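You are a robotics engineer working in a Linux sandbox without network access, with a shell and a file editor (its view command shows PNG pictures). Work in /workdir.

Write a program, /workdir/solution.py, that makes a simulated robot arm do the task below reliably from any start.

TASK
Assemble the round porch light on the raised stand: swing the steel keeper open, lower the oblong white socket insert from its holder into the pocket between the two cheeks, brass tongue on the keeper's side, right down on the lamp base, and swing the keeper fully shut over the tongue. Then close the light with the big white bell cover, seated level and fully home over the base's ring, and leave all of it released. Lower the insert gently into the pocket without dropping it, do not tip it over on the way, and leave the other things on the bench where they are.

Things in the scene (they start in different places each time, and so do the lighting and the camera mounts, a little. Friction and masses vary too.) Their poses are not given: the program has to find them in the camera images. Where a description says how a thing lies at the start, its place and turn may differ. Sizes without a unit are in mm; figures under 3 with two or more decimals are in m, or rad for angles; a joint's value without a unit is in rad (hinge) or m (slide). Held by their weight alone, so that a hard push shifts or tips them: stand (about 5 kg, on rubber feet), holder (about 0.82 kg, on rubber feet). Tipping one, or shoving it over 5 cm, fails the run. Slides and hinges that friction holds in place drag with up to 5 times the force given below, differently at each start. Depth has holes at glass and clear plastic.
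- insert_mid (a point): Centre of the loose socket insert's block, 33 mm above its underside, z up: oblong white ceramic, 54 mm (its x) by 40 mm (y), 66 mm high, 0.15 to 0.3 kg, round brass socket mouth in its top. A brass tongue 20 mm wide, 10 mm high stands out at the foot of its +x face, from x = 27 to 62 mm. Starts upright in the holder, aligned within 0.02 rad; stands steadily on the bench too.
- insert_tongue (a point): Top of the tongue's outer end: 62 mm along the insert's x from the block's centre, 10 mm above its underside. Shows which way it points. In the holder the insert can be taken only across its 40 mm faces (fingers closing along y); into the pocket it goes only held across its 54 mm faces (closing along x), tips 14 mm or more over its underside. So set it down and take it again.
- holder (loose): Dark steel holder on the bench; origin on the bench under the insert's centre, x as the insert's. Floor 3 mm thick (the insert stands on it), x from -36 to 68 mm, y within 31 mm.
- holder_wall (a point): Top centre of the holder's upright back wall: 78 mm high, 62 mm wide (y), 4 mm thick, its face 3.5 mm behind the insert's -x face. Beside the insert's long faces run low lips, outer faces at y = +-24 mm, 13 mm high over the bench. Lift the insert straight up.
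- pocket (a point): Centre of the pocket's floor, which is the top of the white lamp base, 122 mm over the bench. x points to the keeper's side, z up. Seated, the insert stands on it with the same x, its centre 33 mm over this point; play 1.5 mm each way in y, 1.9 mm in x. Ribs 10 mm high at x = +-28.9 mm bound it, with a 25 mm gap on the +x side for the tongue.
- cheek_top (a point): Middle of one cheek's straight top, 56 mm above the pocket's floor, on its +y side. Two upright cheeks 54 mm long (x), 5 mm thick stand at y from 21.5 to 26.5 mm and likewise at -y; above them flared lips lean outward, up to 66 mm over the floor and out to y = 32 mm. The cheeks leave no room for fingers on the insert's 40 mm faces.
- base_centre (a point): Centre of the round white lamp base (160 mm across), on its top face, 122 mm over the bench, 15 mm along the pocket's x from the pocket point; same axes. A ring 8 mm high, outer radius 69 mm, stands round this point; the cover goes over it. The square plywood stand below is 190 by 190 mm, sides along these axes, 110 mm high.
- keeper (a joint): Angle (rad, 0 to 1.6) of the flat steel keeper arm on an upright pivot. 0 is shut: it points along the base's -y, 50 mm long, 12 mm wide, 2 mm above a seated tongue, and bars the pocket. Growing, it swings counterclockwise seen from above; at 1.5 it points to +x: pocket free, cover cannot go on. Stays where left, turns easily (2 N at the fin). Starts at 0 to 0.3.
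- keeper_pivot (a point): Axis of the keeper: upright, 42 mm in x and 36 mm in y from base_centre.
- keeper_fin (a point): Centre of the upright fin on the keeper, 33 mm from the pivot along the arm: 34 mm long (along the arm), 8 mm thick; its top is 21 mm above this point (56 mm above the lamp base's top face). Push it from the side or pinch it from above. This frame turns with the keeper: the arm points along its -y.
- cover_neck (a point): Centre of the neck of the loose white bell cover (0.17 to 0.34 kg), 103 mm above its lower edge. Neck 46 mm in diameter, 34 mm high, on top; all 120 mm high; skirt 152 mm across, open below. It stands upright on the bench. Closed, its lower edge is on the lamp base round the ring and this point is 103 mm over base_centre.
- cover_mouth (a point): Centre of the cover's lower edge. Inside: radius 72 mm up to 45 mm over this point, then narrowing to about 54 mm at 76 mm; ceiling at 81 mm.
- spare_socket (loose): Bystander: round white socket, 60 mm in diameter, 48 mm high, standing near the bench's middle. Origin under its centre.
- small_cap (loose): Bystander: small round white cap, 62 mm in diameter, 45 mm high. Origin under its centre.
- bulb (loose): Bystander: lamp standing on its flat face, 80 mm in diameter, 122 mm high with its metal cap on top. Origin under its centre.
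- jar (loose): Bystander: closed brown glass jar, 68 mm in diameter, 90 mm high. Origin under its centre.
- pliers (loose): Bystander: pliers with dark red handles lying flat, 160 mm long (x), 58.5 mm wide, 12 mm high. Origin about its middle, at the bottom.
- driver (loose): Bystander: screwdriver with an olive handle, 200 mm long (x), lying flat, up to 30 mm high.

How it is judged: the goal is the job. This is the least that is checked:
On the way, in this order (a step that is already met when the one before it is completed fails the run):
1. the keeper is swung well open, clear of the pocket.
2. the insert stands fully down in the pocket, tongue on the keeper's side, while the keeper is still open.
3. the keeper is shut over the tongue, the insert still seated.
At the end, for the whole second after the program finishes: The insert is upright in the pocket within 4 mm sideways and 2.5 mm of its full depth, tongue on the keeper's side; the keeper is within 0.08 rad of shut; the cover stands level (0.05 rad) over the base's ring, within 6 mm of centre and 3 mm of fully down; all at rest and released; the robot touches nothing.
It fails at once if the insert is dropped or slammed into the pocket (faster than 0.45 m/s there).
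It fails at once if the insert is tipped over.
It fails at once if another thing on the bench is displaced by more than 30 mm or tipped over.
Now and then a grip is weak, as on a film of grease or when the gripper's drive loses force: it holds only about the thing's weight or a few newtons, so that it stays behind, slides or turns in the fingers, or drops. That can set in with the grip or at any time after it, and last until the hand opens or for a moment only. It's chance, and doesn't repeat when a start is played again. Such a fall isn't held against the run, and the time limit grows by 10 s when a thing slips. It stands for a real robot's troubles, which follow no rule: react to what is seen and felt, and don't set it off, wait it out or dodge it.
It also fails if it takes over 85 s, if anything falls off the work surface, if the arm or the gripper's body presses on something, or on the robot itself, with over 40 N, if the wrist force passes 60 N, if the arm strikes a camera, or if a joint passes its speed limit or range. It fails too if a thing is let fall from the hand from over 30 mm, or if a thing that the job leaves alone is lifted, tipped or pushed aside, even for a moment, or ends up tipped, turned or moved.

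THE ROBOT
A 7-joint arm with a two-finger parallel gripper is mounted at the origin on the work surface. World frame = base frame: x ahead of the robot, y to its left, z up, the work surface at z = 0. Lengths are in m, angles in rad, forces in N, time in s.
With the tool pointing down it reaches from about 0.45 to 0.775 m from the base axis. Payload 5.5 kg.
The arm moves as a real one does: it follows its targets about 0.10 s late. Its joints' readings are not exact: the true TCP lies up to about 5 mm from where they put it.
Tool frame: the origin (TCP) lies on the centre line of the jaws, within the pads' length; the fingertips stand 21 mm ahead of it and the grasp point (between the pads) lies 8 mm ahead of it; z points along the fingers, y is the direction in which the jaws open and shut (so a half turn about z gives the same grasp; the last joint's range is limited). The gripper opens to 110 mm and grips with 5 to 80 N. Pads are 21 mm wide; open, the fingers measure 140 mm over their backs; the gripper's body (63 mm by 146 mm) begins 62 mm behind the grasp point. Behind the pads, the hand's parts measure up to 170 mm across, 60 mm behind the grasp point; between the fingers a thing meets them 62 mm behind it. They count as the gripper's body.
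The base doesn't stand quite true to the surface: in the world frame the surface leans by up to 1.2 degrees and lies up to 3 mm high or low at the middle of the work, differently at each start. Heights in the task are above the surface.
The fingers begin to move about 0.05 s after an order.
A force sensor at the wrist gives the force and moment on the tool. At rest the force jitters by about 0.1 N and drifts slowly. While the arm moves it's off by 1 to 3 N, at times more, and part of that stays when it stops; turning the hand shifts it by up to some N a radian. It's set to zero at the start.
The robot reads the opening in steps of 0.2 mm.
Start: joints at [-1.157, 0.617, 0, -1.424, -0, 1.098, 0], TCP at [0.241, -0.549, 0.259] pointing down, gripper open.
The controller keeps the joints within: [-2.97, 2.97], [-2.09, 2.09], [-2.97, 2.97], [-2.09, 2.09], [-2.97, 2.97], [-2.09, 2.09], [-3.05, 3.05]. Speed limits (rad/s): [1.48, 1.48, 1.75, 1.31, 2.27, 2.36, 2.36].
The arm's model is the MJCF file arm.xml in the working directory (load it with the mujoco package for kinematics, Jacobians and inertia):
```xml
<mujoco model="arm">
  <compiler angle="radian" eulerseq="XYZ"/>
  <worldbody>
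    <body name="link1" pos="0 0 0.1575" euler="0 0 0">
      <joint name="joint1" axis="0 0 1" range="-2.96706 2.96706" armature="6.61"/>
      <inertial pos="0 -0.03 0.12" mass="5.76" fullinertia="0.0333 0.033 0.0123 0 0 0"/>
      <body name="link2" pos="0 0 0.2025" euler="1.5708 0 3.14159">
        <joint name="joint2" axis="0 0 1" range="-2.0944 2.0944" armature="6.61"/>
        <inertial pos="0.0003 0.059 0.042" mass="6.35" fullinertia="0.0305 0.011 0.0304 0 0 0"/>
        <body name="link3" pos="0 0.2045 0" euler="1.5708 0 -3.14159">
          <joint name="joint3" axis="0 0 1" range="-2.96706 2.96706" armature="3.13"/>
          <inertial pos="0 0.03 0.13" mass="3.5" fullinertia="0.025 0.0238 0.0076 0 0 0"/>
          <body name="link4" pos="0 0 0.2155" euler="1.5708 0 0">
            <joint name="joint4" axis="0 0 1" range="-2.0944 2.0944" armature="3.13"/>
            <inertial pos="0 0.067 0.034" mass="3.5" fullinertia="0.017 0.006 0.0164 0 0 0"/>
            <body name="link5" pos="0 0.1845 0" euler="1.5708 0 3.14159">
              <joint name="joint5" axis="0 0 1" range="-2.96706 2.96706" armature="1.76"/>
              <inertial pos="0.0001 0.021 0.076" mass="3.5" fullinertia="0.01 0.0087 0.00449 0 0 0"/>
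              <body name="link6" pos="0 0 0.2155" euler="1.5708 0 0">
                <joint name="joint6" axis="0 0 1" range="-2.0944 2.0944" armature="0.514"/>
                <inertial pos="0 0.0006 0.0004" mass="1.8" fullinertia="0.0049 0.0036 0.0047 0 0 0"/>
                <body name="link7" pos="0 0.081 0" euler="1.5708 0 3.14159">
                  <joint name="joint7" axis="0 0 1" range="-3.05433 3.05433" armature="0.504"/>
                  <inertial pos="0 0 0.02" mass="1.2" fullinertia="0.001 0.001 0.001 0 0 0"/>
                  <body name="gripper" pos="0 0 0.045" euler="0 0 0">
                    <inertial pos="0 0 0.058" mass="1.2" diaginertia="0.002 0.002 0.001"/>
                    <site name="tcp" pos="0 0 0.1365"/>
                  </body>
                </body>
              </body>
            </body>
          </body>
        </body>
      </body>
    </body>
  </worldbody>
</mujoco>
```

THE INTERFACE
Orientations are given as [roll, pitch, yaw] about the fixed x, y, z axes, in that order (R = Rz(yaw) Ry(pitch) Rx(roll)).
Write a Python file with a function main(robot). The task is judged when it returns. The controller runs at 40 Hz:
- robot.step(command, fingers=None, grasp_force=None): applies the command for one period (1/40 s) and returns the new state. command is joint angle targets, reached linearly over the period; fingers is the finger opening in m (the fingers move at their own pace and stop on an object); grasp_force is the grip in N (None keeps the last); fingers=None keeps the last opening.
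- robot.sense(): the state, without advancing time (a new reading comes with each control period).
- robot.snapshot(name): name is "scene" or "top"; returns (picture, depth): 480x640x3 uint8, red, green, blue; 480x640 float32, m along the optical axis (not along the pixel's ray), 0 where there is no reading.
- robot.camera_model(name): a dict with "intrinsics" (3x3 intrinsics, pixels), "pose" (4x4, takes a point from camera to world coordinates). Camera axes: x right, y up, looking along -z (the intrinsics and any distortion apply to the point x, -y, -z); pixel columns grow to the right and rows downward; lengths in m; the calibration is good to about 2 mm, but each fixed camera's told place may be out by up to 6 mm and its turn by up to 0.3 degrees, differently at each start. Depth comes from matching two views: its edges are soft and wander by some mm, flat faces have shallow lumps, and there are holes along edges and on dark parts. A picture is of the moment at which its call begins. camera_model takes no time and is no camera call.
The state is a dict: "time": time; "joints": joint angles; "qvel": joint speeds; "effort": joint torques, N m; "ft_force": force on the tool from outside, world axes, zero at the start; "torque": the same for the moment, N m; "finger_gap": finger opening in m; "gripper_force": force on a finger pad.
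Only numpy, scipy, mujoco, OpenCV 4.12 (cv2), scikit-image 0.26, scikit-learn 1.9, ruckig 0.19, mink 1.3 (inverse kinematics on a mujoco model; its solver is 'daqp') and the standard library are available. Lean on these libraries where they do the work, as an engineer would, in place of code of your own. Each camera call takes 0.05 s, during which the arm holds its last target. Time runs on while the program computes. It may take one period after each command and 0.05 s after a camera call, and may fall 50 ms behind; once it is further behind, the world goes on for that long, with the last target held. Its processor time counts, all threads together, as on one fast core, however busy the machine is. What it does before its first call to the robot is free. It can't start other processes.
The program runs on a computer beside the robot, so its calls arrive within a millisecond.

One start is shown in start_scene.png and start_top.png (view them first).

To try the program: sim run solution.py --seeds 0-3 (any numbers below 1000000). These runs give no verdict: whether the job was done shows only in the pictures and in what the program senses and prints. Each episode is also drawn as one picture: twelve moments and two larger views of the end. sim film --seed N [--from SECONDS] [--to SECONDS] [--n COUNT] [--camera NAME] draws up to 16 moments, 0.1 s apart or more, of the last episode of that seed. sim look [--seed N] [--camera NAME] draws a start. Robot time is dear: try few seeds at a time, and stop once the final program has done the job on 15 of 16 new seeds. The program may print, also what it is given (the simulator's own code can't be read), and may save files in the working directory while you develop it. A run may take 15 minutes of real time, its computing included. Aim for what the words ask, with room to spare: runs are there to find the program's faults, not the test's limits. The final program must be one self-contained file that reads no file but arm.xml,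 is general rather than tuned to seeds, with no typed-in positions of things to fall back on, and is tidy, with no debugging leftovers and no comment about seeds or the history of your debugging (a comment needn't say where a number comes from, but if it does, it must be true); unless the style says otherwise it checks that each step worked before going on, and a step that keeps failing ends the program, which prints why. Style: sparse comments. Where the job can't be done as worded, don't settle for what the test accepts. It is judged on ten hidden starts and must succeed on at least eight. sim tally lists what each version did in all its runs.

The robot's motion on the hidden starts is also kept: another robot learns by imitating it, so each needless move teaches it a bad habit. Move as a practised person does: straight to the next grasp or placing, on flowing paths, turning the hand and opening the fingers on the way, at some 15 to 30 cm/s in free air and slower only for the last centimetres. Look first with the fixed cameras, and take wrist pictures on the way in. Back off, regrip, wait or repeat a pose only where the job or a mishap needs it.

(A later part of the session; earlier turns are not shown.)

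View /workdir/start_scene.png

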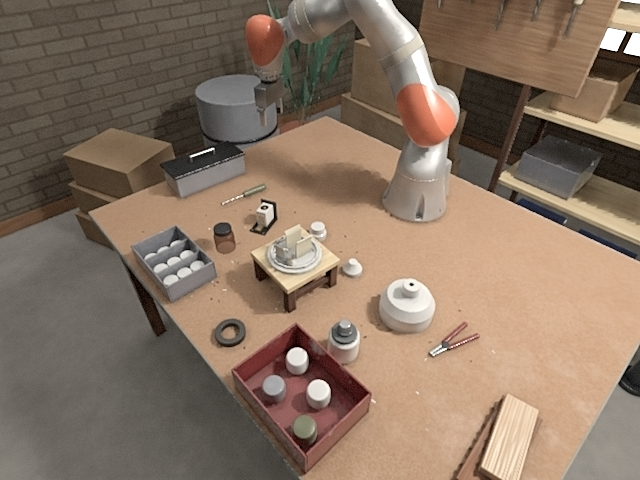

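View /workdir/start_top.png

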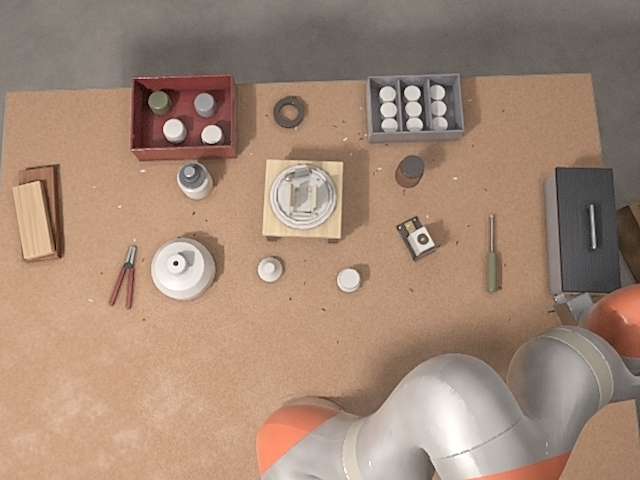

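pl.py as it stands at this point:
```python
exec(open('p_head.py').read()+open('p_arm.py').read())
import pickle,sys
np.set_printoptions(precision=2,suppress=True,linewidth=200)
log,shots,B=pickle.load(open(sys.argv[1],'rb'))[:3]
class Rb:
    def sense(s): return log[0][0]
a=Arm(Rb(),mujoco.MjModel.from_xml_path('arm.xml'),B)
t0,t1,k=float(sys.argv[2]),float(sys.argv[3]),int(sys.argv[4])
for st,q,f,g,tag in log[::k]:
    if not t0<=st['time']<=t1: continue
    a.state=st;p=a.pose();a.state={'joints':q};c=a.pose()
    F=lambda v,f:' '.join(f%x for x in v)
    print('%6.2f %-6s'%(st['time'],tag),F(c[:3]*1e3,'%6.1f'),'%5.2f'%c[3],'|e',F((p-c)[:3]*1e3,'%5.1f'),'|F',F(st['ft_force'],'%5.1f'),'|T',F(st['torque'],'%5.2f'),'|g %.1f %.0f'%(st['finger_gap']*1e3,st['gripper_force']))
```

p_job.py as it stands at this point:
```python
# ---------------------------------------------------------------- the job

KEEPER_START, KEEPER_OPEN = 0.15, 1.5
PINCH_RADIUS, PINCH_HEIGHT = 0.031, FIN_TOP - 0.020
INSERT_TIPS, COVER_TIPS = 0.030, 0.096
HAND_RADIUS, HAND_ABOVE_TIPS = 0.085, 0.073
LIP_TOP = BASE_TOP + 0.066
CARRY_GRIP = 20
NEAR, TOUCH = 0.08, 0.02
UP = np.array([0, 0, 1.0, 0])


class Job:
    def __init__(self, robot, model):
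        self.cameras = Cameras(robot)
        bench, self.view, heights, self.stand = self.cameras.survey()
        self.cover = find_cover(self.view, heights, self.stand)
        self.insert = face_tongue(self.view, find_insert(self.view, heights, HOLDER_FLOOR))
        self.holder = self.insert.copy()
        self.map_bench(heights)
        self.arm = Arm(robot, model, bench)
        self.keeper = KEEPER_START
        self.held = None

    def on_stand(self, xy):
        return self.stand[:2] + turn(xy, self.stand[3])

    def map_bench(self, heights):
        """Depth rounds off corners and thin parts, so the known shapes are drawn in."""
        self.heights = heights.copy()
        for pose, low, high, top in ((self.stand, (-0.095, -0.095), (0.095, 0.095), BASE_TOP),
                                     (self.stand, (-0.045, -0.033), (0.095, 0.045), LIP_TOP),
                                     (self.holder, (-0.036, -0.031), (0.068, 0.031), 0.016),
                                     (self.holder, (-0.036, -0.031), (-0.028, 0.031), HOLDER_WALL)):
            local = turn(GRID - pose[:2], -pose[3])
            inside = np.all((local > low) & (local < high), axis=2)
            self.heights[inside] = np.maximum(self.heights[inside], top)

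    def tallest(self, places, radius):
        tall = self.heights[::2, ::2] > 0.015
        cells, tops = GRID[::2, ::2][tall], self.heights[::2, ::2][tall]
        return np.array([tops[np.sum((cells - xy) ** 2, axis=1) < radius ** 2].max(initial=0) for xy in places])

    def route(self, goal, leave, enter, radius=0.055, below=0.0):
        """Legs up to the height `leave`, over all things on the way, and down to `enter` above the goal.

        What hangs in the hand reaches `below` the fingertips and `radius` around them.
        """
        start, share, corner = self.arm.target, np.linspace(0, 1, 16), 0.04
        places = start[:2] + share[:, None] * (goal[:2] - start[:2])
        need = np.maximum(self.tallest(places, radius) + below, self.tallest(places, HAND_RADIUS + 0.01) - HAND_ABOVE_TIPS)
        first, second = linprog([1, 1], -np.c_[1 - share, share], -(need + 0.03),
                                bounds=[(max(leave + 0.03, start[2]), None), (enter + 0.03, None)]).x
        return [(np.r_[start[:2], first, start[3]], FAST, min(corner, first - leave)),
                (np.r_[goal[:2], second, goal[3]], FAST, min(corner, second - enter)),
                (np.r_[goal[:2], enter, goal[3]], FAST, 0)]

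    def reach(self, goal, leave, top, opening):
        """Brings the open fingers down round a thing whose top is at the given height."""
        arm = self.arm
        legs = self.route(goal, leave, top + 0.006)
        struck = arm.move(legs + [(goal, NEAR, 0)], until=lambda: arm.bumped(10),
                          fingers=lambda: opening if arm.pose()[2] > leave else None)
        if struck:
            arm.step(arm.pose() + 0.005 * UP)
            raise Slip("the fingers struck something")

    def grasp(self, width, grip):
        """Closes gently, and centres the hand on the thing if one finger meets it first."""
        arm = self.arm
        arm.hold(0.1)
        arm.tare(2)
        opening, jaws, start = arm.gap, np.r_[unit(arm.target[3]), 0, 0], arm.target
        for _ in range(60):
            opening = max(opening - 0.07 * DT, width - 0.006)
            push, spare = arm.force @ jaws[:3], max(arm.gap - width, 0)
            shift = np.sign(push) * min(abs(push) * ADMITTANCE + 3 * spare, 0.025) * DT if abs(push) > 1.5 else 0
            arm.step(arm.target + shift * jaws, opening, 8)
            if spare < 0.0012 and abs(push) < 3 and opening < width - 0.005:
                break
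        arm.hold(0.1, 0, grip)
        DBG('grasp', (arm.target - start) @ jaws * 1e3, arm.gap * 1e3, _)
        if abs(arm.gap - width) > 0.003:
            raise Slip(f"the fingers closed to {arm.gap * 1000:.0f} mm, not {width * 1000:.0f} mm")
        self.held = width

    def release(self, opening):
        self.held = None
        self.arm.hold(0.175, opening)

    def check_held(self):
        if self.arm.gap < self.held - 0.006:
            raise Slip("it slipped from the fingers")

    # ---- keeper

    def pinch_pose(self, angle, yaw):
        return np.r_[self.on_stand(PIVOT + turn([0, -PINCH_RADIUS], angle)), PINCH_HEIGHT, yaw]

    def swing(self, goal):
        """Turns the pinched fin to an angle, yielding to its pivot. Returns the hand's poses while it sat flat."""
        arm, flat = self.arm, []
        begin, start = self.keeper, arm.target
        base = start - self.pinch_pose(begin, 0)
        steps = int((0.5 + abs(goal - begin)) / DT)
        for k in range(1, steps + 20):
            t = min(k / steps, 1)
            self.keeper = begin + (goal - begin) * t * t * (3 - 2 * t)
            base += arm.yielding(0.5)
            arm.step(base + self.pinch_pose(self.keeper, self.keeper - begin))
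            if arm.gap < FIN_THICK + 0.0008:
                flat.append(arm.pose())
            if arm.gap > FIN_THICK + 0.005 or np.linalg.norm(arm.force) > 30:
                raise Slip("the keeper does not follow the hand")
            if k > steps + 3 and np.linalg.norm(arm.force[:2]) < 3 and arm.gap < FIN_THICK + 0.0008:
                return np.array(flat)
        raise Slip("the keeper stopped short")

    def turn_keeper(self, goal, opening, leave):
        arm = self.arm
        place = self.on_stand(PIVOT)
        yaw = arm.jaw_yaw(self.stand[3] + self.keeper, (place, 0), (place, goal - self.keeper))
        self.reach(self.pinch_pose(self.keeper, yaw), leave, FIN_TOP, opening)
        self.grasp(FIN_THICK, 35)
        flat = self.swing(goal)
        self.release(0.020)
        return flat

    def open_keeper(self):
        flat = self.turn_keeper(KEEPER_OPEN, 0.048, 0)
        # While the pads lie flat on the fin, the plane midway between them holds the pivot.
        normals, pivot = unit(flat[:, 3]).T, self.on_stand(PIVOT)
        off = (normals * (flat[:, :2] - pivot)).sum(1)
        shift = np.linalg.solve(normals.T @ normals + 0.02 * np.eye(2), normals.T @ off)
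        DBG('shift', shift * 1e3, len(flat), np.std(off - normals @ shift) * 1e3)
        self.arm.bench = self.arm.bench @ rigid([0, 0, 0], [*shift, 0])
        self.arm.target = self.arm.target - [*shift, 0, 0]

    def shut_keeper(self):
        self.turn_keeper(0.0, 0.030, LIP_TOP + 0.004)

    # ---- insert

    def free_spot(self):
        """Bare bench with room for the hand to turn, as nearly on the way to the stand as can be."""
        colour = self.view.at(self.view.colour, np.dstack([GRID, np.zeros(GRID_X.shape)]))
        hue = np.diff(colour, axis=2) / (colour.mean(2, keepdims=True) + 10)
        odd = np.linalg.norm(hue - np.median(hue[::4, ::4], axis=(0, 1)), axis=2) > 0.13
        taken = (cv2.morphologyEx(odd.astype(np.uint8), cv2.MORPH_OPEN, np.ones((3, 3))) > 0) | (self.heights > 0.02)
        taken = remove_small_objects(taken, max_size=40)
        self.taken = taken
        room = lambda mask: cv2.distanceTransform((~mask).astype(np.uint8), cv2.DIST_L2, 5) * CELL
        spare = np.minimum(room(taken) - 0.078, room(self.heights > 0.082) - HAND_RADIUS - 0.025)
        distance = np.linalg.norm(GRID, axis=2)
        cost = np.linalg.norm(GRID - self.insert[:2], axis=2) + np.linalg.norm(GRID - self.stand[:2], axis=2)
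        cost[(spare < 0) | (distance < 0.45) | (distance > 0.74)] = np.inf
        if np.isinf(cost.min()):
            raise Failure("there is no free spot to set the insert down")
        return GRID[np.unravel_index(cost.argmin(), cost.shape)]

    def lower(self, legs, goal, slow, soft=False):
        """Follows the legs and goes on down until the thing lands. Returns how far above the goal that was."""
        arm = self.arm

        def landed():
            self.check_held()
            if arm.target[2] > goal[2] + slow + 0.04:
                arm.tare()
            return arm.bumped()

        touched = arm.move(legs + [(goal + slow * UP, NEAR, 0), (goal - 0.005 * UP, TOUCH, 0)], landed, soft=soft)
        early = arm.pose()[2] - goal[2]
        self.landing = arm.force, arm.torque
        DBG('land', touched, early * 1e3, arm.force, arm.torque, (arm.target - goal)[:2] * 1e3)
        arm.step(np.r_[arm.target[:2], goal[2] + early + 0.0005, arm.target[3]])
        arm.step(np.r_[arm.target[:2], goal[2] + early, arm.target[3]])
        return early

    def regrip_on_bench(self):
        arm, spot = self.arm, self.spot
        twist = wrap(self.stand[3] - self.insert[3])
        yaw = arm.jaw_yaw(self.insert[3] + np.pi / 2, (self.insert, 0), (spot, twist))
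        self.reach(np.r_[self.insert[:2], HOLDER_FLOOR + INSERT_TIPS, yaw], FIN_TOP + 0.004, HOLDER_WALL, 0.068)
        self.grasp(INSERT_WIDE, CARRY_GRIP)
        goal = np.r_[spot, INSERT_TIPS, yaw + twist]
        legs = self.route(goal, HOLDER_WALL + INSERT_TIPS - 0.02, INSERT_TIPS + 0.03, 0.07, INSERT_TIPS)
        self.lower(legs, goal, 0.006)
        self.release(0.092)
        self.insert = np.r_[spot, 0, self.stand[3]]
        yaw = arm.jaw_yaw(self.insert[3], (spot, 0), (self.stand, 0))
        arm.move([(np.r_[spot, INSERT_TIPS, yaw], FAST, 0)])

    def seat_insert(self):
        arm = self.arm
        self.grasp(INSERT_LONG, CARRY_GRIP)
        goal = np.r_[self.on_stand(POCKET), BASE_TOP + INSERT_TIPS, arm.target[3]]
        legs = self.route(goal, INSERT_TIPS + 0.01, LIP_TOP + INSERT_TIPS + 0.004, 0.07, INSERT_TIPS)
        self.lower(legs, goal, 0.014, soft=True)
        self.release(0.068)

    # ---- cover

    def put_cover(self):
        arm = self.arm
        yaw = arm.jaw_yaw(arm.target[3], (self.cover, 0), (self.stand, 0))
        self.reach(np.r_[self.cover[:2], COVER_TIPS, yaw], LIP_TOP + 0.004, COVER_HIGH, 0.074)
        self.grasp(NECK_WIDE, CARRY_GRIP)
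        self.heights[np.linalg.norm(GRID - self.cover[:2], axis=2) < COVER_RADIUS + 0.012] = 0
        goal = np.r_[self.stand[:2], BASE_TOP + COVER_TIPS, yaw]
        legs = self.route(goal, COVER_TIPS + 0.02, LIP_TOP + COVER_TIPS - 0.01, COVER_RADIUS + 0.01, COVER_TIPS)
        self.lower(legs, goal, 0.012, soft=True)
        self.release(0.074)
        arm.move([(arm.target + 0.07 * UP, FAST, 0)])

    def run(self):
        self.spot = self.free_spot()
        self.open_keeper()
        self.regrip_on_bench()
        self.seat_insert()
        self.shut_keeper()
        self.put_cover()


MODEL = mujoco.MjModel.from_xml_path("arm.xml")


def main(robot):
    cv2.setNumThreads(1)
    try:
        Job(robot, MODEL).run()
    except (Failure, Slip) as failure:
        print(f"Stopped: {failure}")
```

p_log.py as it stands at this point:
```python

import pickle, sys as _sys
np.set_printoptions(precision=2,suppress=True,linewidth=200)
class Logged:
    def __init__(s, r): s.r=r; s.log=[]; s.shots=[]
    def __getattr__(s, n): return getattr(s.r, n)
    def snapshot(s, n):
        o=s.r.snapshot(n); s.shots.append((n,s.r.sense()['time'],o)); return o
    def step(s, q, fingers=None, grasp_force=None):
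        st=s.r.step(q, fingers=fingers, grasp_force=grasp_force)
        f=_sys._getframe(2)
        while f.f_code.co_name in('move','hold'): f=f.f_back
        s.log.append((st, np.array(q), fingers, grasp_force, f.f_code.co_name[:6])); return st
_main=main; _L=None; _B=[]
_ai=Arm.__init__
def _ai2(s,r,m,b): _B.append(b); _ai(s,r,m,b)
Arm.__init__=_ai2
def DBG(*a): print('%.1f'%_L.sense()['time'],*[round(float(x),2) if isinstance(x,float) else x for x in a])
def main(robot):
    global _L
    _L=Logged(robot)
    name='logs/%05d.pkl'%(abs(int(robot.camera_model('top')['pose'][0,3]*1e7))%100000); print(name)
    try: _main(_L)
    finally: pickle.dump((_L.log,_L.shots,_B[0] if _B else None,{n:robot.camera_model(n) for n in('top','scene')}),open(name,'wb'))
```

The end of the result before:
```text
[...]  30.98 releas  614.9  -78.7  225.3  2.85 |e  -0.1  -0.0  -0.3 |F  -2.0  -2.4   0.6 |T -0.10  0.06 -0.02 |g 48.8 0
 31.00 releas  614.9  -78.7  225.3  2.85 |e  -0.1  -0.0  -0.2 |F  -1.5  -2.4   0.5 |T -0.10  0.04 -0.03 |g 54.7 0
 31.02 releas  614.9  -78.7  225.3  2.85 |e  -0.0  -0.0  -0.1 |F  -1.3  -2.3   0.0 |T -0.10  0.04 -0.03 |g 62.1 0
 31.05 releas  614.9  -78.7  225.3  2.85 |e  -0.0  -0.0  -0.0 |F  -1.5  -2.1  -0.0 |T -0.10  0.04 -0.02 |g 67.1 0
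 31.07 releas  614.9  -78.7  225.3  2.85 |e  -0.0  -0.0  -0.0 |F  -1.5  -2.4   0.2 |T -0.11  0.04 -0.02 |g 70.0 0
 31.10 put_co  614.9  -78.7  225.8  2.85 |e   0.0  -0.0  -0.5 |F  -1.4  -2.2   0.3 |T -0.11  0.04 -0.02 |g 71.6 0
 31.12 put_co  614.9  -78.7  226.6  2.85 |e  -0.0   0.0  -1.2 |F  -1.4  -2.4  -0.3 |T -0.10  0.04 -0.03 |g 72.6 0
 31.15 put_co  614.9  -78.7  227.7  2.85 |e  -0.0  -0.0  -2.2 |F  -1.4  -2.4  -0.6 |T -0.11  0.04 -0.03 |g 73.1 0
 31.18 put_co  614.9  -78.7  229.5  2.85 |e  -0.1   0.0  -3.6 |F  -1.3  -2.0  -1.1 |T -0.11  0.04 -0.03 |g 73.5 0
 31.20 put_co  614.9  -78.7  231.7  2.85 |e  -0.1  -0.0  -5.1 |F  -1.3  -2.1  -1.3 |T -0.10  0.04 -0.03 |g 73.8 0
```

```bash
cd /workdir; python - <<'E'
s=open('p_job.py').read()
a=s.index('    def grasp(');b=s.index('    def release(')
s=s[:a]+'''    def grasp(self, width, grip):
        """Closes gently, and centres the hand on the thing if one finger meets it first."""
        arm = self.arm
        arm.hold(0.1)
        arm.tare(2)
        opening, jaws, start = arm.gap, unit(arm.target[3]), arm.target
        met = False
        for _ in range(80):
            # The moment shows a push on a finger far more finely than the force does.
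            push, spare = turn(arm.torque[:2], np.pi / 2) @ jaws / SENSOR_HEIGHT, max(arm.gap - width, 0)
            if abs(push) > 0.35 and not met:
                met = True
                DBG('met', np.sign(push) * spare / 2 * 1e3, jaws, push)
            pushed = abs(push) > (0.35 if spare > 0.003 else 2)
            shift = np.sign(push) * min(abs(push) * ADMITTANCE + 3 * spare, 0.025) * DT * pushed
            opening = max(opening - (0.07 if spare < 0.014 else 0.12) * DT, width - 0.006)
            arm.step(arm.target + np.r_[shift * jaws, 0, 0], opening, 8)
            if spare < 0.003 and not pushed and opening < width - 0.005:
                break
        arm.hold(0.1, 0, grip)
        DBG('grasp', (arm.target - start)[:2] @ jaws * 1e3, arm.gap * 1e3, _)
        if abs(arm.gap - width) > 0.003:
            raise Slip(f"the fingers closed to {arm.gap * 1000:.0f} mm, not {width * 1000:.0f} mm")
        self.held = width

'''+s[b:]
a=s.index('        begin, start = self.keeper');b=s.index('            if arm.gap < FIN_THICK + 0.0008:')
s=s[:a]+'''        begin, yaw, radius = self.keeper, arm.target[3], PINCH_RADIUS
        pivot = arm.target[:2] - radius * unit(self.stand[3] + begin - np.pi / 2)
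        steps = int((0.5 + abs(goal - begin)) / DT)
        for k in range(1, steps + 30):
            t = min(k / steps, 1)
            self.keeper = begin + (goal - begin) * t * t * (3 - 2 * t)
            outward = unit(self.stand[3] + self.keeper - np.pi / 2)
            give = 1.5 * arm.yielding(0.5)[:2]
            # Being pulled along the swing means that the pivot is farther off than thought.
            longer = 2 * give @ turn(outward, np.sign(goal - begin) * np.pi / 2) * 4 * t * (1 - t)
            radius, pivot = radius + longer, pivot + give - longer * outward
            arm.step(np.r_[pivot + radius * outward, PINCH_HEIGHT, yaw + self.keeper - begin])
'''+s[b:]
s=s.replace("CARRY_GRIP = 20\nNEAR, TOUCH = 0.08, 0.02","CARRY_GRIP = 14\nSENSOR_HEIGHT = 0.2\nNEAR, TOUCH = 0.08, 0.016")
s=s.replace("        self.lower(legs, goal, 0.012, soft=True)","""        arm.move(legs); arm.hold(.3); v = self.cameras.look("scene"); p = arm.pose() - COVER_TIPS * UP
        pickle.dump((v, p, self.stand), open('logs/c%d.pkl' % (self.stand[0] * 1e6), 'wb')) if 0 else None
        KEEP.append((self.cameras.poses, p, self.stand))
        self.lower([], goal, 0.012, soft=True)""")
s=s.replace("""        self.landing = arm.force, arm.torque
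        DBG('land', touched, early * 1e3, arm.force, arm.torque, (arm.target - goal)[:2] * 1e3)""","""        force, torque = np.split(arm.recent[-1] - np.median(arm.recent[:-2], axis=0), 2)
        self.contact = (turn(torque[:2], np.pi / 2) - (SENSOR_HEIGHT + TIPS[0]) * force[:2]) / max(force[2], 1)
        DBG('land', touched, early * 1e3, force, self.contact * 1e3, (arm.target - goal)[:2] * 1e3)""")
s=s.replace("        arm = self.arm\n\n        def landed","        arm = self.arm\n        TIPS = [COVER_TIPS if self.held == NECK_WIDE else INSERT_TIPS]\n\n        def landed")
open('p_job.py','w').write(s)
s=open('p_log.py').read()
s=s.replace("_L=None;","_L=None; KEEP=[];").replace("('top','scene')}),","('top','scene')},KEEP),")
open('p_log.py','w').write(s)
E
sh mk.sh; sim run x.py --seeds 0-5
```

```text
seed 0: ran (32.29 s, 0.39 s of it while the program computed)
  peaks (forces smoothed over 0.04 s; joint_speed as a share of its limit): {'wrist_N': 20.17, 'joint_speed': 0.69}
  printed:
    logs/31845.pkl
    4.1 met -1.47 [ 0.99 -0.14] -9.12
    4.3 grasp -1.23 9.04 21
    6.5 shift [-4.39 -5.98] 71 0.36
    9.8 grasp 0.0 39.98 12
    12.0 land True 0.15 [-4.52  0.3  22.65] [  3.27 -11.1 ] [0. 0.]
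    14.2 grasp 0.0 54.03 16
    17.7 land True 0.67 [-2.84  0.3  19.44] [-9.31  9.21] [-0. -0.]
    20.5 grasp 0.0 7.85 11
    25.5 met -1.4 [ 0.96 -0.29] -0.89
    25.6 grasp 0.0 45.7 12
    30.1 land True 0.68 [-2.2  -2.73  6.16] [41.89 52.25] [-0. -0.]
seed 1: ran (33.3 s, 0.38 s of it while the program computed)
  peaks (forces smoothed over 0.04 s; joint_speed as a share of its limit): {'wrist_N': 21.75, 'joint_speed': 0.7}
  printed:
    logs/78543.pkl
    4.5 grasp 0.0 8.33 16
    6.6 shift [ 2.93 -2.26] 78 0.34
    10.4 grasp 0.0 40.22 12
    12.6 land True 0.2 [-4.73  3.12 25.85] [ 1.9  -3.23] [0. 0.]
    14.7 met 0.85 [-0.96 -0.27] 0.54
    14.8 grasp 0.0 54.03 16
    18.8 land True -0.47 [-2.18 -0.44  7.97] [47.11 21.2 ] [-0.03 -0.12]
    21.6 grasp 0.0 7.85 11
    26.8 grasp 0.0 45.7 12
    31.1 land True 0.7 [-1.22  0.3  15.5 ] [-12.41  -8.48] [-0.  0.]
seed 2: ran (33.08 s, 0.68 s of it while the program computed)
  peaks (forces smoothed over 0.04 s; joint_speed as a share of its limit): {'wrist_N': 20.07, 'joint_speed': 0.7}
  printed:
    logs/43101.pkl
    4.5 met 1.47 [ 1.  -0.1] 7.94
    4.8 grasp 0.81 7.85 23
    6.9 shift [ 0.37 -6.26] 78 0.08
    10.3 grasp 0.0 39.98 12
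    12.6 land True -1.5 [-4.13  1.95 28.3 ] [ 7.58 -3.58] [-0. -0.]
    14.8 grasp 0.0 54.03 16
    18.4 land True 4.15 [-2.1  -0.07  5.5 ] [90.54 -3.81] [-0.1  -0.04]
    21.1 grasp 0.0 7.85 11
    26.4 grasp 0.0 45.7 12
    30.9 land True 1.11 [-1.7 -0.1 15.5] [-6.37 10.  ] [ 0. -0.]
seed 3: ran (16.42 s, 0.65 s of it while the program computed)
  peaks (forces smoothed over 0.04 s; joint_speed as a share of its limit): {'wrist_N': 20.51, 'joint_speed': 0.7}
  printed:
    logs/71661.pkl
    4.4 met -10.16 [0.98 0.2 ] -5.29
    4.7 grasp -4.22 8.57 18
    6.8 shift [-4.94 -5.5 ] 78 0.44
    10.3 grasp 0.0 39.98 12
    12.5 land True 0.53 [-4.99 -2.05 20.63] [ 15.89 -12.19] [0. 0.]
    14.6 met -0.85 [-1.   -0.05] -2.44
    14.7 grasp -0.16 54.03 17
    Stopped: it slipped from the fingers
seed 4: ran (33.8 s, 0.5 s of it while the program computed)
  peaks (forces smoothed over 0.04 s; joint_speed as a share of its limit): {'wrist_N': 19.08, 'joint_speed': 0.75}
  printed:
    logs/73210.pkl
    4.5 met 4.21 [ 0.99 -0.1 ] 5.91
    4.8 grasp 1.92 8.33 19
    6.9 shift [ 2.7  -2.24] 78 0.29
    10.5 grasp 0.0 39.98 12
    13.1 land True -1.32 [-4.49 -0.27 26.51] [ 4.84 -1.83] [ 0. -0.]
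    15.3 grasp 0.0 54.03 16
    19.1 land True 1.85 [-2.92  0.85 11.55] [48.33 -9.5 ] [-0.03  0.  ]
    21.9 grasp 0.0 7.85 11
    27.3 grasp 0.0 45.7 12
    31.6 land True 1.63 [-2.19 -1.61 15.16] [23.77 17.37] [ 0.02 -0.03]
seed 5: ran (32.71 s, 0.48 s of it while the program computed)
  peaks (forces smoothed over 0.04 s; joint_speed as a share of its limit): {'wrist_N': 21.22, 'joint_speed': 0.7}
  printed:
    logs/64252.pkl
    4.5 met -4.21 [1.   0.02] -3.5
    4.7 grasp -1.42 7.85 18
    6.8 shift [-0.43 -0.4 ] 78 0.13
    10.0 met 1.42 [0.42 0.91] 1.92
    10.2 grasp 0.0 39.98 12
    12.4 land True -1.13 [-4.15 -3.57 30.11] [7.27 6.22] [ 0. -0.]
    14.5 met 0.85 [-0.99  0.13] 0.93
    14.6 grasp 0.0 54.03 16
    18.3 land True 3.02 [-4.32 -0.07 19.75] [-9.96 -3.92] [-0.11  0.1 ]
    21.1 grasp 0.0 7.85 11
    26.2 met 1.4 [-0.99  0.13] 0.52
    26.3 grasp 0.0 45.7 12
    30.5 land True 0.79 [-4.74 -0.58 19.8 ] [33.95  6.43] [-0.01  0.  ]
seed 0 drawn, picture: /workdir/pics/film_21_0.png
seed 1 drawn, picture: /workdir/pics/film_21_1.png
seed 2 drawn, picture: /workdir/pics/film_21_2.png
seed 3 drawn, picture: /workdir/pics/film_21_3.png
seed 4 drawn, picture: /workdir/pics/film_21_4.png
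seed 5 drawn, picture: /workdir/pics/film_21_5.png
6 run
```

```bash
cd /workdir; python pl.py logs/71661.pkl 14.6 17 1; python pl.py logs/43101.pkl 17.9 18.7 1; python pl.py logs/43101.pkl 14.7 15.2 1; python pl.py logs/43101.pkl 21 23.3 4; sim film --seed 3 --from 15 --to 16.5 --n 8
cat > tc.py <<'E'
exec(open('p_head.py').read()+open('p_vis.py').read())
import pickle,glob
np.set_printoptions(precision=1,suppress=True)
ims=[]
for f in sorted(glob.glob('logs/*.pkl')):
    L=pickle.load(open(f,'rb'))
    if len(L)<5 or not L[4]: continue
    poses,p,st=L[4][0];n,t,(im,dep)=L[1][2]
    v=View(im,dep,L[3]['scene']['intrinsics'],poses['scene'])
    d=v.pose[:2,3]-p[:2];d/=np.linalg.norm(d);lat=np.array([-d[1],d[0]])
    q,sh=fit_cover(v,p,[[*lat,0,0],[0,0,1,0]])
    v0=View(*L[1][1][2],L[3]['scene']['intrinsics'],poses['scene'])
    s2,_=v0.fit(v0.warm, v0.silhouette([(0.08,.11),(.08,.122)],st), st, [[*lat,0,0],[0,0,1,0]], (6,3, 2, 1.5))
    print(f,(q-p)[:2]@lat*1e3,(q-p)[2]*1e3,sh,lat,(s2-st)[:2]@lat*1e3,(s2-st)[2]*1e3)
    w=50;S=500;u0,v0=(v.project(p[:3]+[0,0,.02])-w).astype(int);k=S/(2*w)
    c=cv2.resize(im[v0:v0+2*w,u0:u0+2*w,::-1],(S,S),interpolation=cv2.INTER_CUBIC)
    for x in v.project(placed(np.vstack([circle(.076,0),circle(.076,.045)]),q)): cv2.circle(c,tuple(((x-[u0,v0]+.5)*k).astype(int).tolist()),1,(0,0,255),-1)
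    ims.append(c)
cv2.imwrite('a.png',np.hstack(ims[:4]))
E
python tc.py
```

View /workdir/pics/film_21_3.png

View /workdir/a.png

```text
 14.60 grasp   543.2  350.5   30.0 -3.09 |e  -0.1  -0.0   0.0 |F  -2.0  -0.2   0.2 |T -0.00  0.22 -0.00 |g 54.0 9
 14.62 grasp   543.2  350.5   30.0 -3.09 |e  -0.1  -0.0   0.0 |F  -1.1  -0.6   0.2 |T -0.04  0.03  0.00 |g 54.0 8
 14.65 grasp   543.2  350.5   30.0 -3.09 |e  -0.1  -0.0   0.0 |F  -1.5  -0.7   0.8 |T -0.08  0.08 -0.02 |g 54.0 14
 14.68 grasp   543.2  350.5   30.0 -3.09 |e  -0.1  -0.0   0.0 |F  -1.7  -0.7   0.7 |T -0.06  0.09 -0.02 |g 54.0 14
 14.70 grasp   543.2  350.5   30.0 -3.09 |e  -0.1  -0.0   0.0 |F  -1.7  -0.5   0.8 |T -0.05  0.10 -0.01 |g 54.0 14
 14.72 grasp   543.2  350.5   30.0 -3.09 |e  -0.1  -0.0   0.0 |F  -1.7  -0.5   0.7 |T -0.06  0.10 -0.01 |g 54.0 14
 14.75 lower   543.2  350.5   30.5 -3.09 |e  -0.0   0.0  -0.5 |F  -1.5  -0.4   0.5 |T -0.05  0.09 -0.01 |g 54.0 14
 14.78 lower   543.2  350.5   31.3 -3.09 |e  -0.0  -0.0  -1.2 |F   0.1   0.1  -2.8 |T  0.02 -0.04  0.00 |g 54.0 14
 14.80 lower   543.2  350.5   32.4 -3.09 |e  -0.0  -0.0  -2.2 |F  -0.1  -0.5  -1.7 |T -0.02 -0.12 -0.01 |g 54.0 10
 14.82 lower   543.2  350.5   34.2 -3.09 |e  -0.1  -0.1  -3.6 |F  -0.5  -0.2  -1.9 |T -0.01 -0.10 -0.01 |g 54.0 8
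 14.85 lower   543.2  350.5   36.4 -3.09 |e  -0.1  -0.1  -5.1 |F  -0.6  -0.6  -2.1 |T  0.00 -0.15 -0.01 |g 54.0 7
 14.88 lower   543.2  350.5   39.2 -3.09 |e  -0.1  -0.1  -6.8 |F  -0.1  -0.4  -2.5 |T -0.00 -0.21 -0.01 |g 54.0 7
 14.90 lower   543.2  350.5   42.4 -3.09 |e  -0.1  -0.1  -8.5 |F  -0.3  -0.7  -2.9 |T  0.00 -0.21 -0.01 |g 54.0 7
 14.93 lower   543.2  350.5   46.2 -3.09 |e  -0.1  -0.1 -10.3 |F  -0.2  -0.6  -2.7 |T -0.00 -0.19 -0.01 |g 54.0 7
 14.95 lower   543.2  350.5   50.4 -3.09 |e  -0.2  -0.1 -12.1 |F  -0.1  -0.1  -2.7 |T -0.01 -0.16 -0.01 |g 54.0 7
 14.97 lower   543.2  350.5   55.2 -3.09 |e  -0.2  -0.1 -13.9 |F  -0.5  -0.2  -2.7 |T -0.01 -0.14 -0.01 |g 54.0 7
 15.00 lower   543.2  350.5   60.4 -3.09 |e  -0.2  -0.1 -15.7 |F  -0.7  -0.3  -3.0 |T -0.01 -0.05 -0.00 |g 54.0 7
 15.03 lower   543.2  350.5   66.2 -3.09 |e  -0.2  -0.1 -17.5 |F  -1.4  -0.9  -3.2 |T -0.02  0.05 -0.00 |g 54.0 7
 15.05 lower   543.2  350.5   72.4 -3.09 |e  -0.2  -0.1 -19.3 |F  -1.7  -1.2  -2.8 |T -0.02  0.10 -0.01 |g 54.0 7
 15.07 lower   543.2  350.5   79.1 -3.09 |e  -0.2  -0.1 -21.0 |F  -1.4  -1.1  -2.7 |T -0.02  0.13 -0.00 |g 54.0 7
 15.10 lower   543.3  350.2   86.0 -3.09 |e  -0.3   0.2 -22.5 |F  -1.1  -0.5  -1.7 |T -0.02  0.15 -0.01 |g 53.8 7
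 15.12 lower   543.4  349.5   92.9 -3.09 |e  -0.3   0.9 -23.5 |F  -0.1   0.1  -1.0 |T  0.01  0.06 -0.00 |g 46.6 0
 17.91 lower   617.2  -53.5  162.0 -0.25 |e  -0.1   0.0   1.4 |F  -0.3  -0.3  -2.0 |T -0.03 -0.00 -0.00 |g 54.0 14
 17.93 lower   617.2  -53.5  161.6 -0.25 |e  -0.1   0.0   1.4 |F  -0.3  -0.3  -2.1 |T -0.03 -0.00 -0.00 |g 54.0 14
 17.96 lower   617.2  -53.5  161.2 -0.25 |e  -0.1   0.0   1.3 |F  -0.3  -0.3  -2.3 |T -0.04 -0.00 -0.00 |g 54.0 14
 17.98 lower   617.2  -53.5  160.8 -0.25 |e  -0.1   0.0   1.3 |F  -0.2  -0.1  -2.0 |T -0.03 -0.00 -0.00 |g 54.0 14
 18.01 lower   617.2  -53.5  160.4 -0.25 |e  -0.1   0.0   1.3 |F  -0.3  -0.3  -2.0 |T -0.03  0.00 -0.00 |g 54.0 14
 18.03 lower   617.2  -53.5  160.0 -0.25 |e  -0.1  -0.0   1.3 |F  -0.2  -0.5  -1.8 |T -0.03  0.00 -0.01 |g 54.0 14
 18.06 lower   617.2  -53.5  159.6 -0.25 |e  -0.1   0.0   1.3 |F  -0.2  -0.2  -2.1 |T -0.02 -0.00 -0.00 |g 54.0 14
 18.08 lower   617.2  -53.5  159.2 -0.25 |e  -0.1   0.0   1.3 |F   0.1  -0.1  -2.0 |T -0.03 -0.00 -0.00 |g 54.0 14
 18.11 lower   617.2  -53.5  158.8 -0.25 |e  -0.1   0.0   1.3 |F  -0.1   0.0  -2.2 |T -0.03  0.00 -0.00 |g 54.0 14
 18.13 lower   617.2  -53.5  158.4 -0.25 |e  -0.1   0.0   1.3 |F  -0.1   0.0  -2.1 |T -0.03 -0.00  0.00 |g 54.0 14
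 18.16 lower   617.2  -53.5  158.0 -0.25 |e  -0.1   0.0   1.3 |F   0.3  -0.3  -2.0 |T -0.03 -0.00 -0.01 |g 54.0 14
 18.18 lower   617.2  -53.5  157.6 -0.25 |e  -0.1   0.0   1.3 |F   0.1  -0.3  -2.1 |T -0.04 -0.01 -0.01 |g 54.0 14
 18.21 lower   617.2  -53.5  157.2 -0.25 |e  -0.1   0.0   1.3 |F  -0.0  -0.3  -2.0 |T -0.02 -0.00 -0.00 |g 54.0 14
 18.23 lower   617.2  -53.5  156.8 -0.25 |e  -0.1   0.0   1.3 |F   0.1  -0.2  -2.0 |T -0.03 -0.00 -0.01 |g 54.0 14
 18.26 lower   617.2  -53.5  156.4 -0.25 |e  -0.1   0.0   1.3 |F   0.2  -0.0  -1.7 |T -0.03 -0.01  0.00 |g 54.0 14
 18.28 lower   617.2  -53.5  156.0 -0.25 |e  -0.1  -0.0   1.3 |F  -0.1  -0.0  -1.9 |T -0.03 -0.00  0.00 |g 54.0 14
 18.31 lower   617.2  -53.5  155.6 -0.25 |e  -0.1  -0.0   1.3 |F   0.1   0.1  -1.9 |T -0.03 -0.00  0.00 |g 54.0 14
 18.33 lower   617.2  -53.5  155.2 -0.25 |e  -0.1   0.0   1.3 |F  -0.1  -0.1  -2.2 |T -0.02  0.00 -0.00 |g 54.0 14
 18.36 lower   617.2  -53.5  154.8 -0.25 |e  -0.1   0.0   1.3 |F  -2.0  -0.2   3.5 |T -0.07 -0.02 -0.02 |g 54.0 14
 18.38 lower   617.2  -53.5  156.6 -0.25 |e  -0.0  -0.0  -0.8 |F  -4.8  -0.3  20.4 |T  0.12  0.78  0.01 |g 54.0 14
 18.41 lower   617.2  -53.5  156.1 -0.25 |e   0.1  -0.0  -0.2 |F  -2.2   0.0   9.8 |T  0.07  0.38  0.01 |g 54.0 14
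 18.43 releas  617.2  -53.5  156.1 -0.25 |e   0.0  -0.0  -0.1 |F  -0.6   0.0   0.6 |T  0.03  0.06  0.01 |g 54.0 14
 18.46 releas  617.2  -53.5  156.1 -0.25 |e   0.0   0.0  -0.1 |F  -0.0  -0.2  -0.8 |T -0.00 -0.04 -0.01 |g 54.0 14
 18.48 releas  617.2  -53.5  156.1 -0.25 |e   0.0  -0.0  -0.1 |F  -0.2  -0.1   0.1 |T -0.04 -0.01 -0.00 |g 56.9 0
 18.51 releas  617.2  -53.5  156.1 -0.25 |e   0.0  -0.0  -0.0 |F  -0.2  -0.1  -0.2 |T -0.03 -0.01 -0.00 |g 61.4 0
 18.53 releas  617.2  -53.5  156.1 -0.25 |e   0.0  -0.0  -0.0 |F  -0.2  -0.2  -0.0 |T -0.03 -0.00 -0.01 |g 64.3 0
 18.56 releas  617.2  -53.5  156.1 -0.25 |e   0.0   0.0  -0.0 |F  -0.3  -0.2   0.0 |T -0.03 -0.00 -0.00 |g 65.7 0
 18.58 releas  617.2  -53.5  156.1 -0.25 |e   0.0  -0.0  -0.0 |F  -0.3  -0.1   0.2 |T -0.03 -0.01 -0.00 |g 66.6 0
 18.61 reach   617.2  -53.5  156.6 -0.25 |e   0.0  -0.0  -0.5 |F  -0.3  -0.2  -0.0 |T -0.03 -0.00  0.00 |g 67.1 0
 18.63 reach   617.2  -53.5  157.4 -0.25 |e  -0.0   0.0  -1.2 |F  -0.1  -0.1  -0.5 |T -0.04 -0.01 -0.00 |g 67.6 0
 18.66 reach   617.2  -53.5  158.6 -0.25 |e  -0.0   0.0  -2.2 |F  -0.1  -0.1  -0.6 |T -0.03 -0.00 -0.00 |g 67.8 0
 18.68 reach   617.2  -53.5  160.3 -0.25 |e  -0.1  -0.0  -3.6 |F   0.1  -0.3  -1.1 |T -0.03 -0.01  0.00 |g 67.8 0
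 14.71 grasp   406.4 -202.3   30.0 -0.25 |e  -0.0   0.0  -0.0 |F  -0.1   0.0  -0.5 |T  0.01  0.08  0.00 |g 54.0 14
 14.73 grasp   406.4 -202.3   30.0 -0.25 |e  -0.0   0.0  -0.0 |F  -0.3  -0.1  -0.1 |T -0.01  0.04 -0.01 |g 54.0 14
 14.76 grasp   406.4 -202.3   30.0 -0.25 |e  -0.0   0.0  -0.0 |F  -0.1  -0.3  -0.4 |T -0.01  0.04 -0.01 |g 54.0 14
 14.78 grasp   406.4 -202.3   30.0 -0.25 |e  -0.0   0.0  -0.0 |F  -0.2  -0.2  -0.5 |T -0.01  0.05 -0.00 |g 54.0 14
 14.81 lower   406.4 -202.3   30.5 -0.25 |e  -0.0   0.0  -0.5 |F  -0.0  -0.2  -0.7 |T -0.02  0.04 -0.01 |g 54.0 14
 14.83 lower   406.4 -202.3   31.3 -0.25 |e  -0.0   0.0  -1.2 |F  -0.1  -0.1  -3.0 |T -0.03  0.01 -0.00 |g 54.0 14
 14.86 lower   406.4 -202.3   32.4 -0.25 |e  -0.1   0.0  -2.2 |F  -0.2   0.1  -3.1 |T -0.03  0.00 -0.01 |g 54.0 14
 14.88 lower   406.4 -202.3   34.2 -0.25 |e  -0.1   0.0  -3.6 |F  -0.2  -0.1  -3.6 |T -0.03 -0.00 -0.00 |g 54.0 14
 14.91 lower   406.4 -202.3   36.4 -0.25 |e  -0.1   0.1  -5.1 |F  -0.4  -0.1  -3.7 |T -0.02  0.00  0.00 |g 54.0 14
 14.93 lower   406.4 -202.3   39.2 -0.25 |e  -0.2   0.1  -6.7 |F  -0.3  -0.0  -4.4 |T -0.03  0.01 -0.01 |g 54.0 14
 14.96 lower   406.4 -202.3   42.4 -0.25 |e  -0.2   0.1  -8.5 |F  -0.7  -0.4  -4.2 |T -0.03  0.01 -0.00 |g 54.0 14
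 14.98 lower   406.4 -202.3   46.2 -0.25 |e  -0.2   0.1 -10.2 |F  -0.8  -0.3  -4.0 |T -0.02  0.00 -0.00 |g 54.0 14
 15.01 lower   406.4 -202.3   50.4 -0.25 |e  -0.2   0.1 -12.0 |F  -0.4  -0.3  -4.1 |T -0.02  0.00 -0.01 |g 54.0 14
 15.03 lower   406.4 -202.3   55.2 -0.25 |e  -0.2   0.1 -13.8 |F  -0.3  -0.6  -4.2 |T -0.03  0.00  0.00 |g 54.0 14
 15.06 lower   406.4 -202.3   60.4 -0.25 |e  -0.2   0.1 -15.6 |F  -0.4  -0.5  -4.0 |T -0.03  0.00 -0.00 |g 54.0 14
 15.08 lower   406.4 -202.3   66.2 -0.25 |e  -0.2   0.1 -17.4 |F  -0.6  -0.2  -4.1 |T -0.03  0.00 -0.01 |g 54.0 14
 15.11 lower   406.4 -202.3   72.4 -0.25 |e  -0.2   0.1 -19.2 |F  -1.0   0.2  -4.1 |T -0.03 -0.00 -0.01 |g 54.0 14
 15.13 lower   406.4 -202.3   79.1 -0.25 |e  -0.2   0.1 -20.9 |F  -0.1  -0.0  -3.7 |T -0.03  0.00 -0.00 |g 54.0 14
 15.16 lower   406.4 -202.2   86.0 -0.25 |e  -0.2   0.1 -22.3 |F  -0.4   0.4  -4.2 |T -0.02  0.01 -0.00 |g 54.0 14
 15.18 lower   406.6 -202.1   93.0 -0.25 |e  -0.3  -0.0 -23.4 |F  -0.4   0.8  -4.1 |T -0.03  0.01 -0.01 |g 54.0 14
 21.01 grasp   710.8  -42.1  158.0  1.25 |e  -0.0  -0.0   0.0 |F   0.1   0.2   0.1 |T -0.03 -0.00  0.00 |g 9.5 0
 21.11 grasp   710.8  -42.1  158.0  1.25 |e  -0.0  -0.1  -0.0 |F  -0.4  -0.5   0.2 |T -0.42  0.16 -0.17 |g 7.9 35
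 21.21 swing   710.8  -42.3  158.0  1.25 |e   0.0   0.1   0.0 |F  -0.3  -0.4   0.5 |T -0.40  0.13 -0.16 |g 7.9 35
 21.31 swing   710.5  -43.0  158.0  1.22 |e   0.2   0.6   0.0 |F   0.5   0.7  -0.2 |T -0.31 -0.05  0.28 |g 7.9 35
 21.41 swing   710.0  -44.3  158.0  1.18 |e   0.4   1.1  -0.0 |F   0.5  -0.1  -0.1 |T -0.32 -0.02  0.27 |g 7.9 35
 21.51 swing   709.2  -46.0  158.0  1.12 |e   0.7   1.5  -0.0 |F   0.7   0.4  -0.0 |T -0.30 -0.02  0.28 |g 7.9 35
 21.61 swing   708.1  -48.1  158.0  1.04 |e   1.0   1.8  -0.0 |F  -0.1   0.3  -0.3 |T -0.27 -0.01  0.27 |g 7.9 35
 21.71 swing   706.7  -50.4  158.0  0.95 |e   1.3   2.0  -0.0 |F   0.0   0.4   0.2 |T -0.23  0.00  0.27 |g 7.9 35
 21.81 swing   704.8  -52.7  158.0  0.86 |e   1.6   2.1  -0.0 |F   0.2   0.2  -0.6 |T -0.18  0.01  0.26 |g 7.9 35
 21.91 swing   702.6  -55.0  158.0  0.75 |e   1.9   2.1  -0.1 |F  -0.0   0.6  -0.5 |T -0.12  0.09  0.28 |g 7.9 35
 22.01 swing   700.0  -57.2  158.0  0.64 |e   2.2   2.0  -0.1 |F   0.2   0.8  -0.9 |T -0.07  0.09  0.27 |g 7.9 35
 22.11 swing   697.1  -59.1  158.0  0.53 |e   2.5   1.8  -0.1 |F  -0.3   1.1  -1.1 |T -0.03  0.07  0.27 |g 7.9 35
 22.21 swing   694.0  -60.7  158.0  0.42 |e   2.7   1.5  -0.1 |F  -0.1   1.1  -1.4 |T -0.02  0.05  0.27 |g 7.9 35
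 22.31 swing   690.8  -61.9  158.0  0.31 |e   2.8   1.2  -0.1 |F   0.1   1.4  -2.3 |T -0.03 -0.01  0.27 |g 7.9 35
 22.41 swing   687.6  -62.7  158.0  0.20 |e   2.8   0.9  -0.1 |F   0.1   0.7  -2.1 |T -0.02 -0.06  0.27 |g 7.9 35
 22.51 swing   684.5  -63.1  158.0  0.10 |e   2.7   0.6  -0.1 |F   0.1   1.4  -3.2 |T -0.03 -0.09  0.26 |g 7.9 35
 22.61 swing   681.7  -63.3  158.0  0.01 |e   2.5   0.3  -0.2 |F   0.3   0.8  -3.3 |T -0.05 -0.11  0.27 |g 7.9 35
 22.71 swing   679.2  -63.1  158.0 -0.07 |e   2.2   0.0  -0.2 |F   0.1   1.5  -3.6 |T -0.05 -0.16  0.26 |g 7.9 35
 22.81 swing   677.1  -62.9  158.0 -0.14 |e   1.9  -0.1  -0.2 |F   0.4   1.1  -4.4 |T -0.09 -0.18  0.26 |g 7.9 35
 22.91 swing   675.5  -62.6  158.0 -0.19 |e   1.4  -0.1  -0.2 |F   0.2   0.9  -4.8 |T -0.07 -0.23  0.24 |g 7.9 35
 23.01 swing   674.4  -62.3  158.0 -0.23 |e   1.0  -0.1  -0.2 |F   0.7   1.7  -4.4 |T  0.01 -0.35  0.23 |g 7.9 35
 23.11 swing   674.0  -62.1  158.0 -0.25 |e   0.4  -0.0  -0.2 |F   0.7   0.9  -4.5 |T -0.06 -0.33  0.23 |g 7.9 35
 23.21 swing   674.0  -62.1  158.0 -0.25 |e   0.1   0.1  -0.2 |F   2.3   0.7  -5.0 |T -0.19 -0.56  0.44 |g 7.9 35
picture: /workdir/pics/part_0_3.png
logs/31845.pkl 1.1016597544549425 0.5470987010121886 0.46774193548387094 [-0.8  0.6] 2.3138038112315726 8.74035207183425
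logs/43101.pkl 0.1778030683189641 4.793047260543137 0.3548387096774194 [-0.8  0.6] 1.2413484078361667 8.169782276831143
logs/64252.pkl 2.1573373798200524 2.2044385856750113 0.45161290322580644 [-0.8  0.6] 0.4338514944022102 8.369407848089947
logs/73210.pkl 1.4145595321141058 7.307886975140204 0.3225806451612903 [-0.8  0.6] -0.5199936613574574 9.629549782897154
logs/78543.pkl 0.6501679323992965 10.000160204686665 0.3387096774193548 [-0.8  0.6] -0.7342035490389384 8.669048906632508
```

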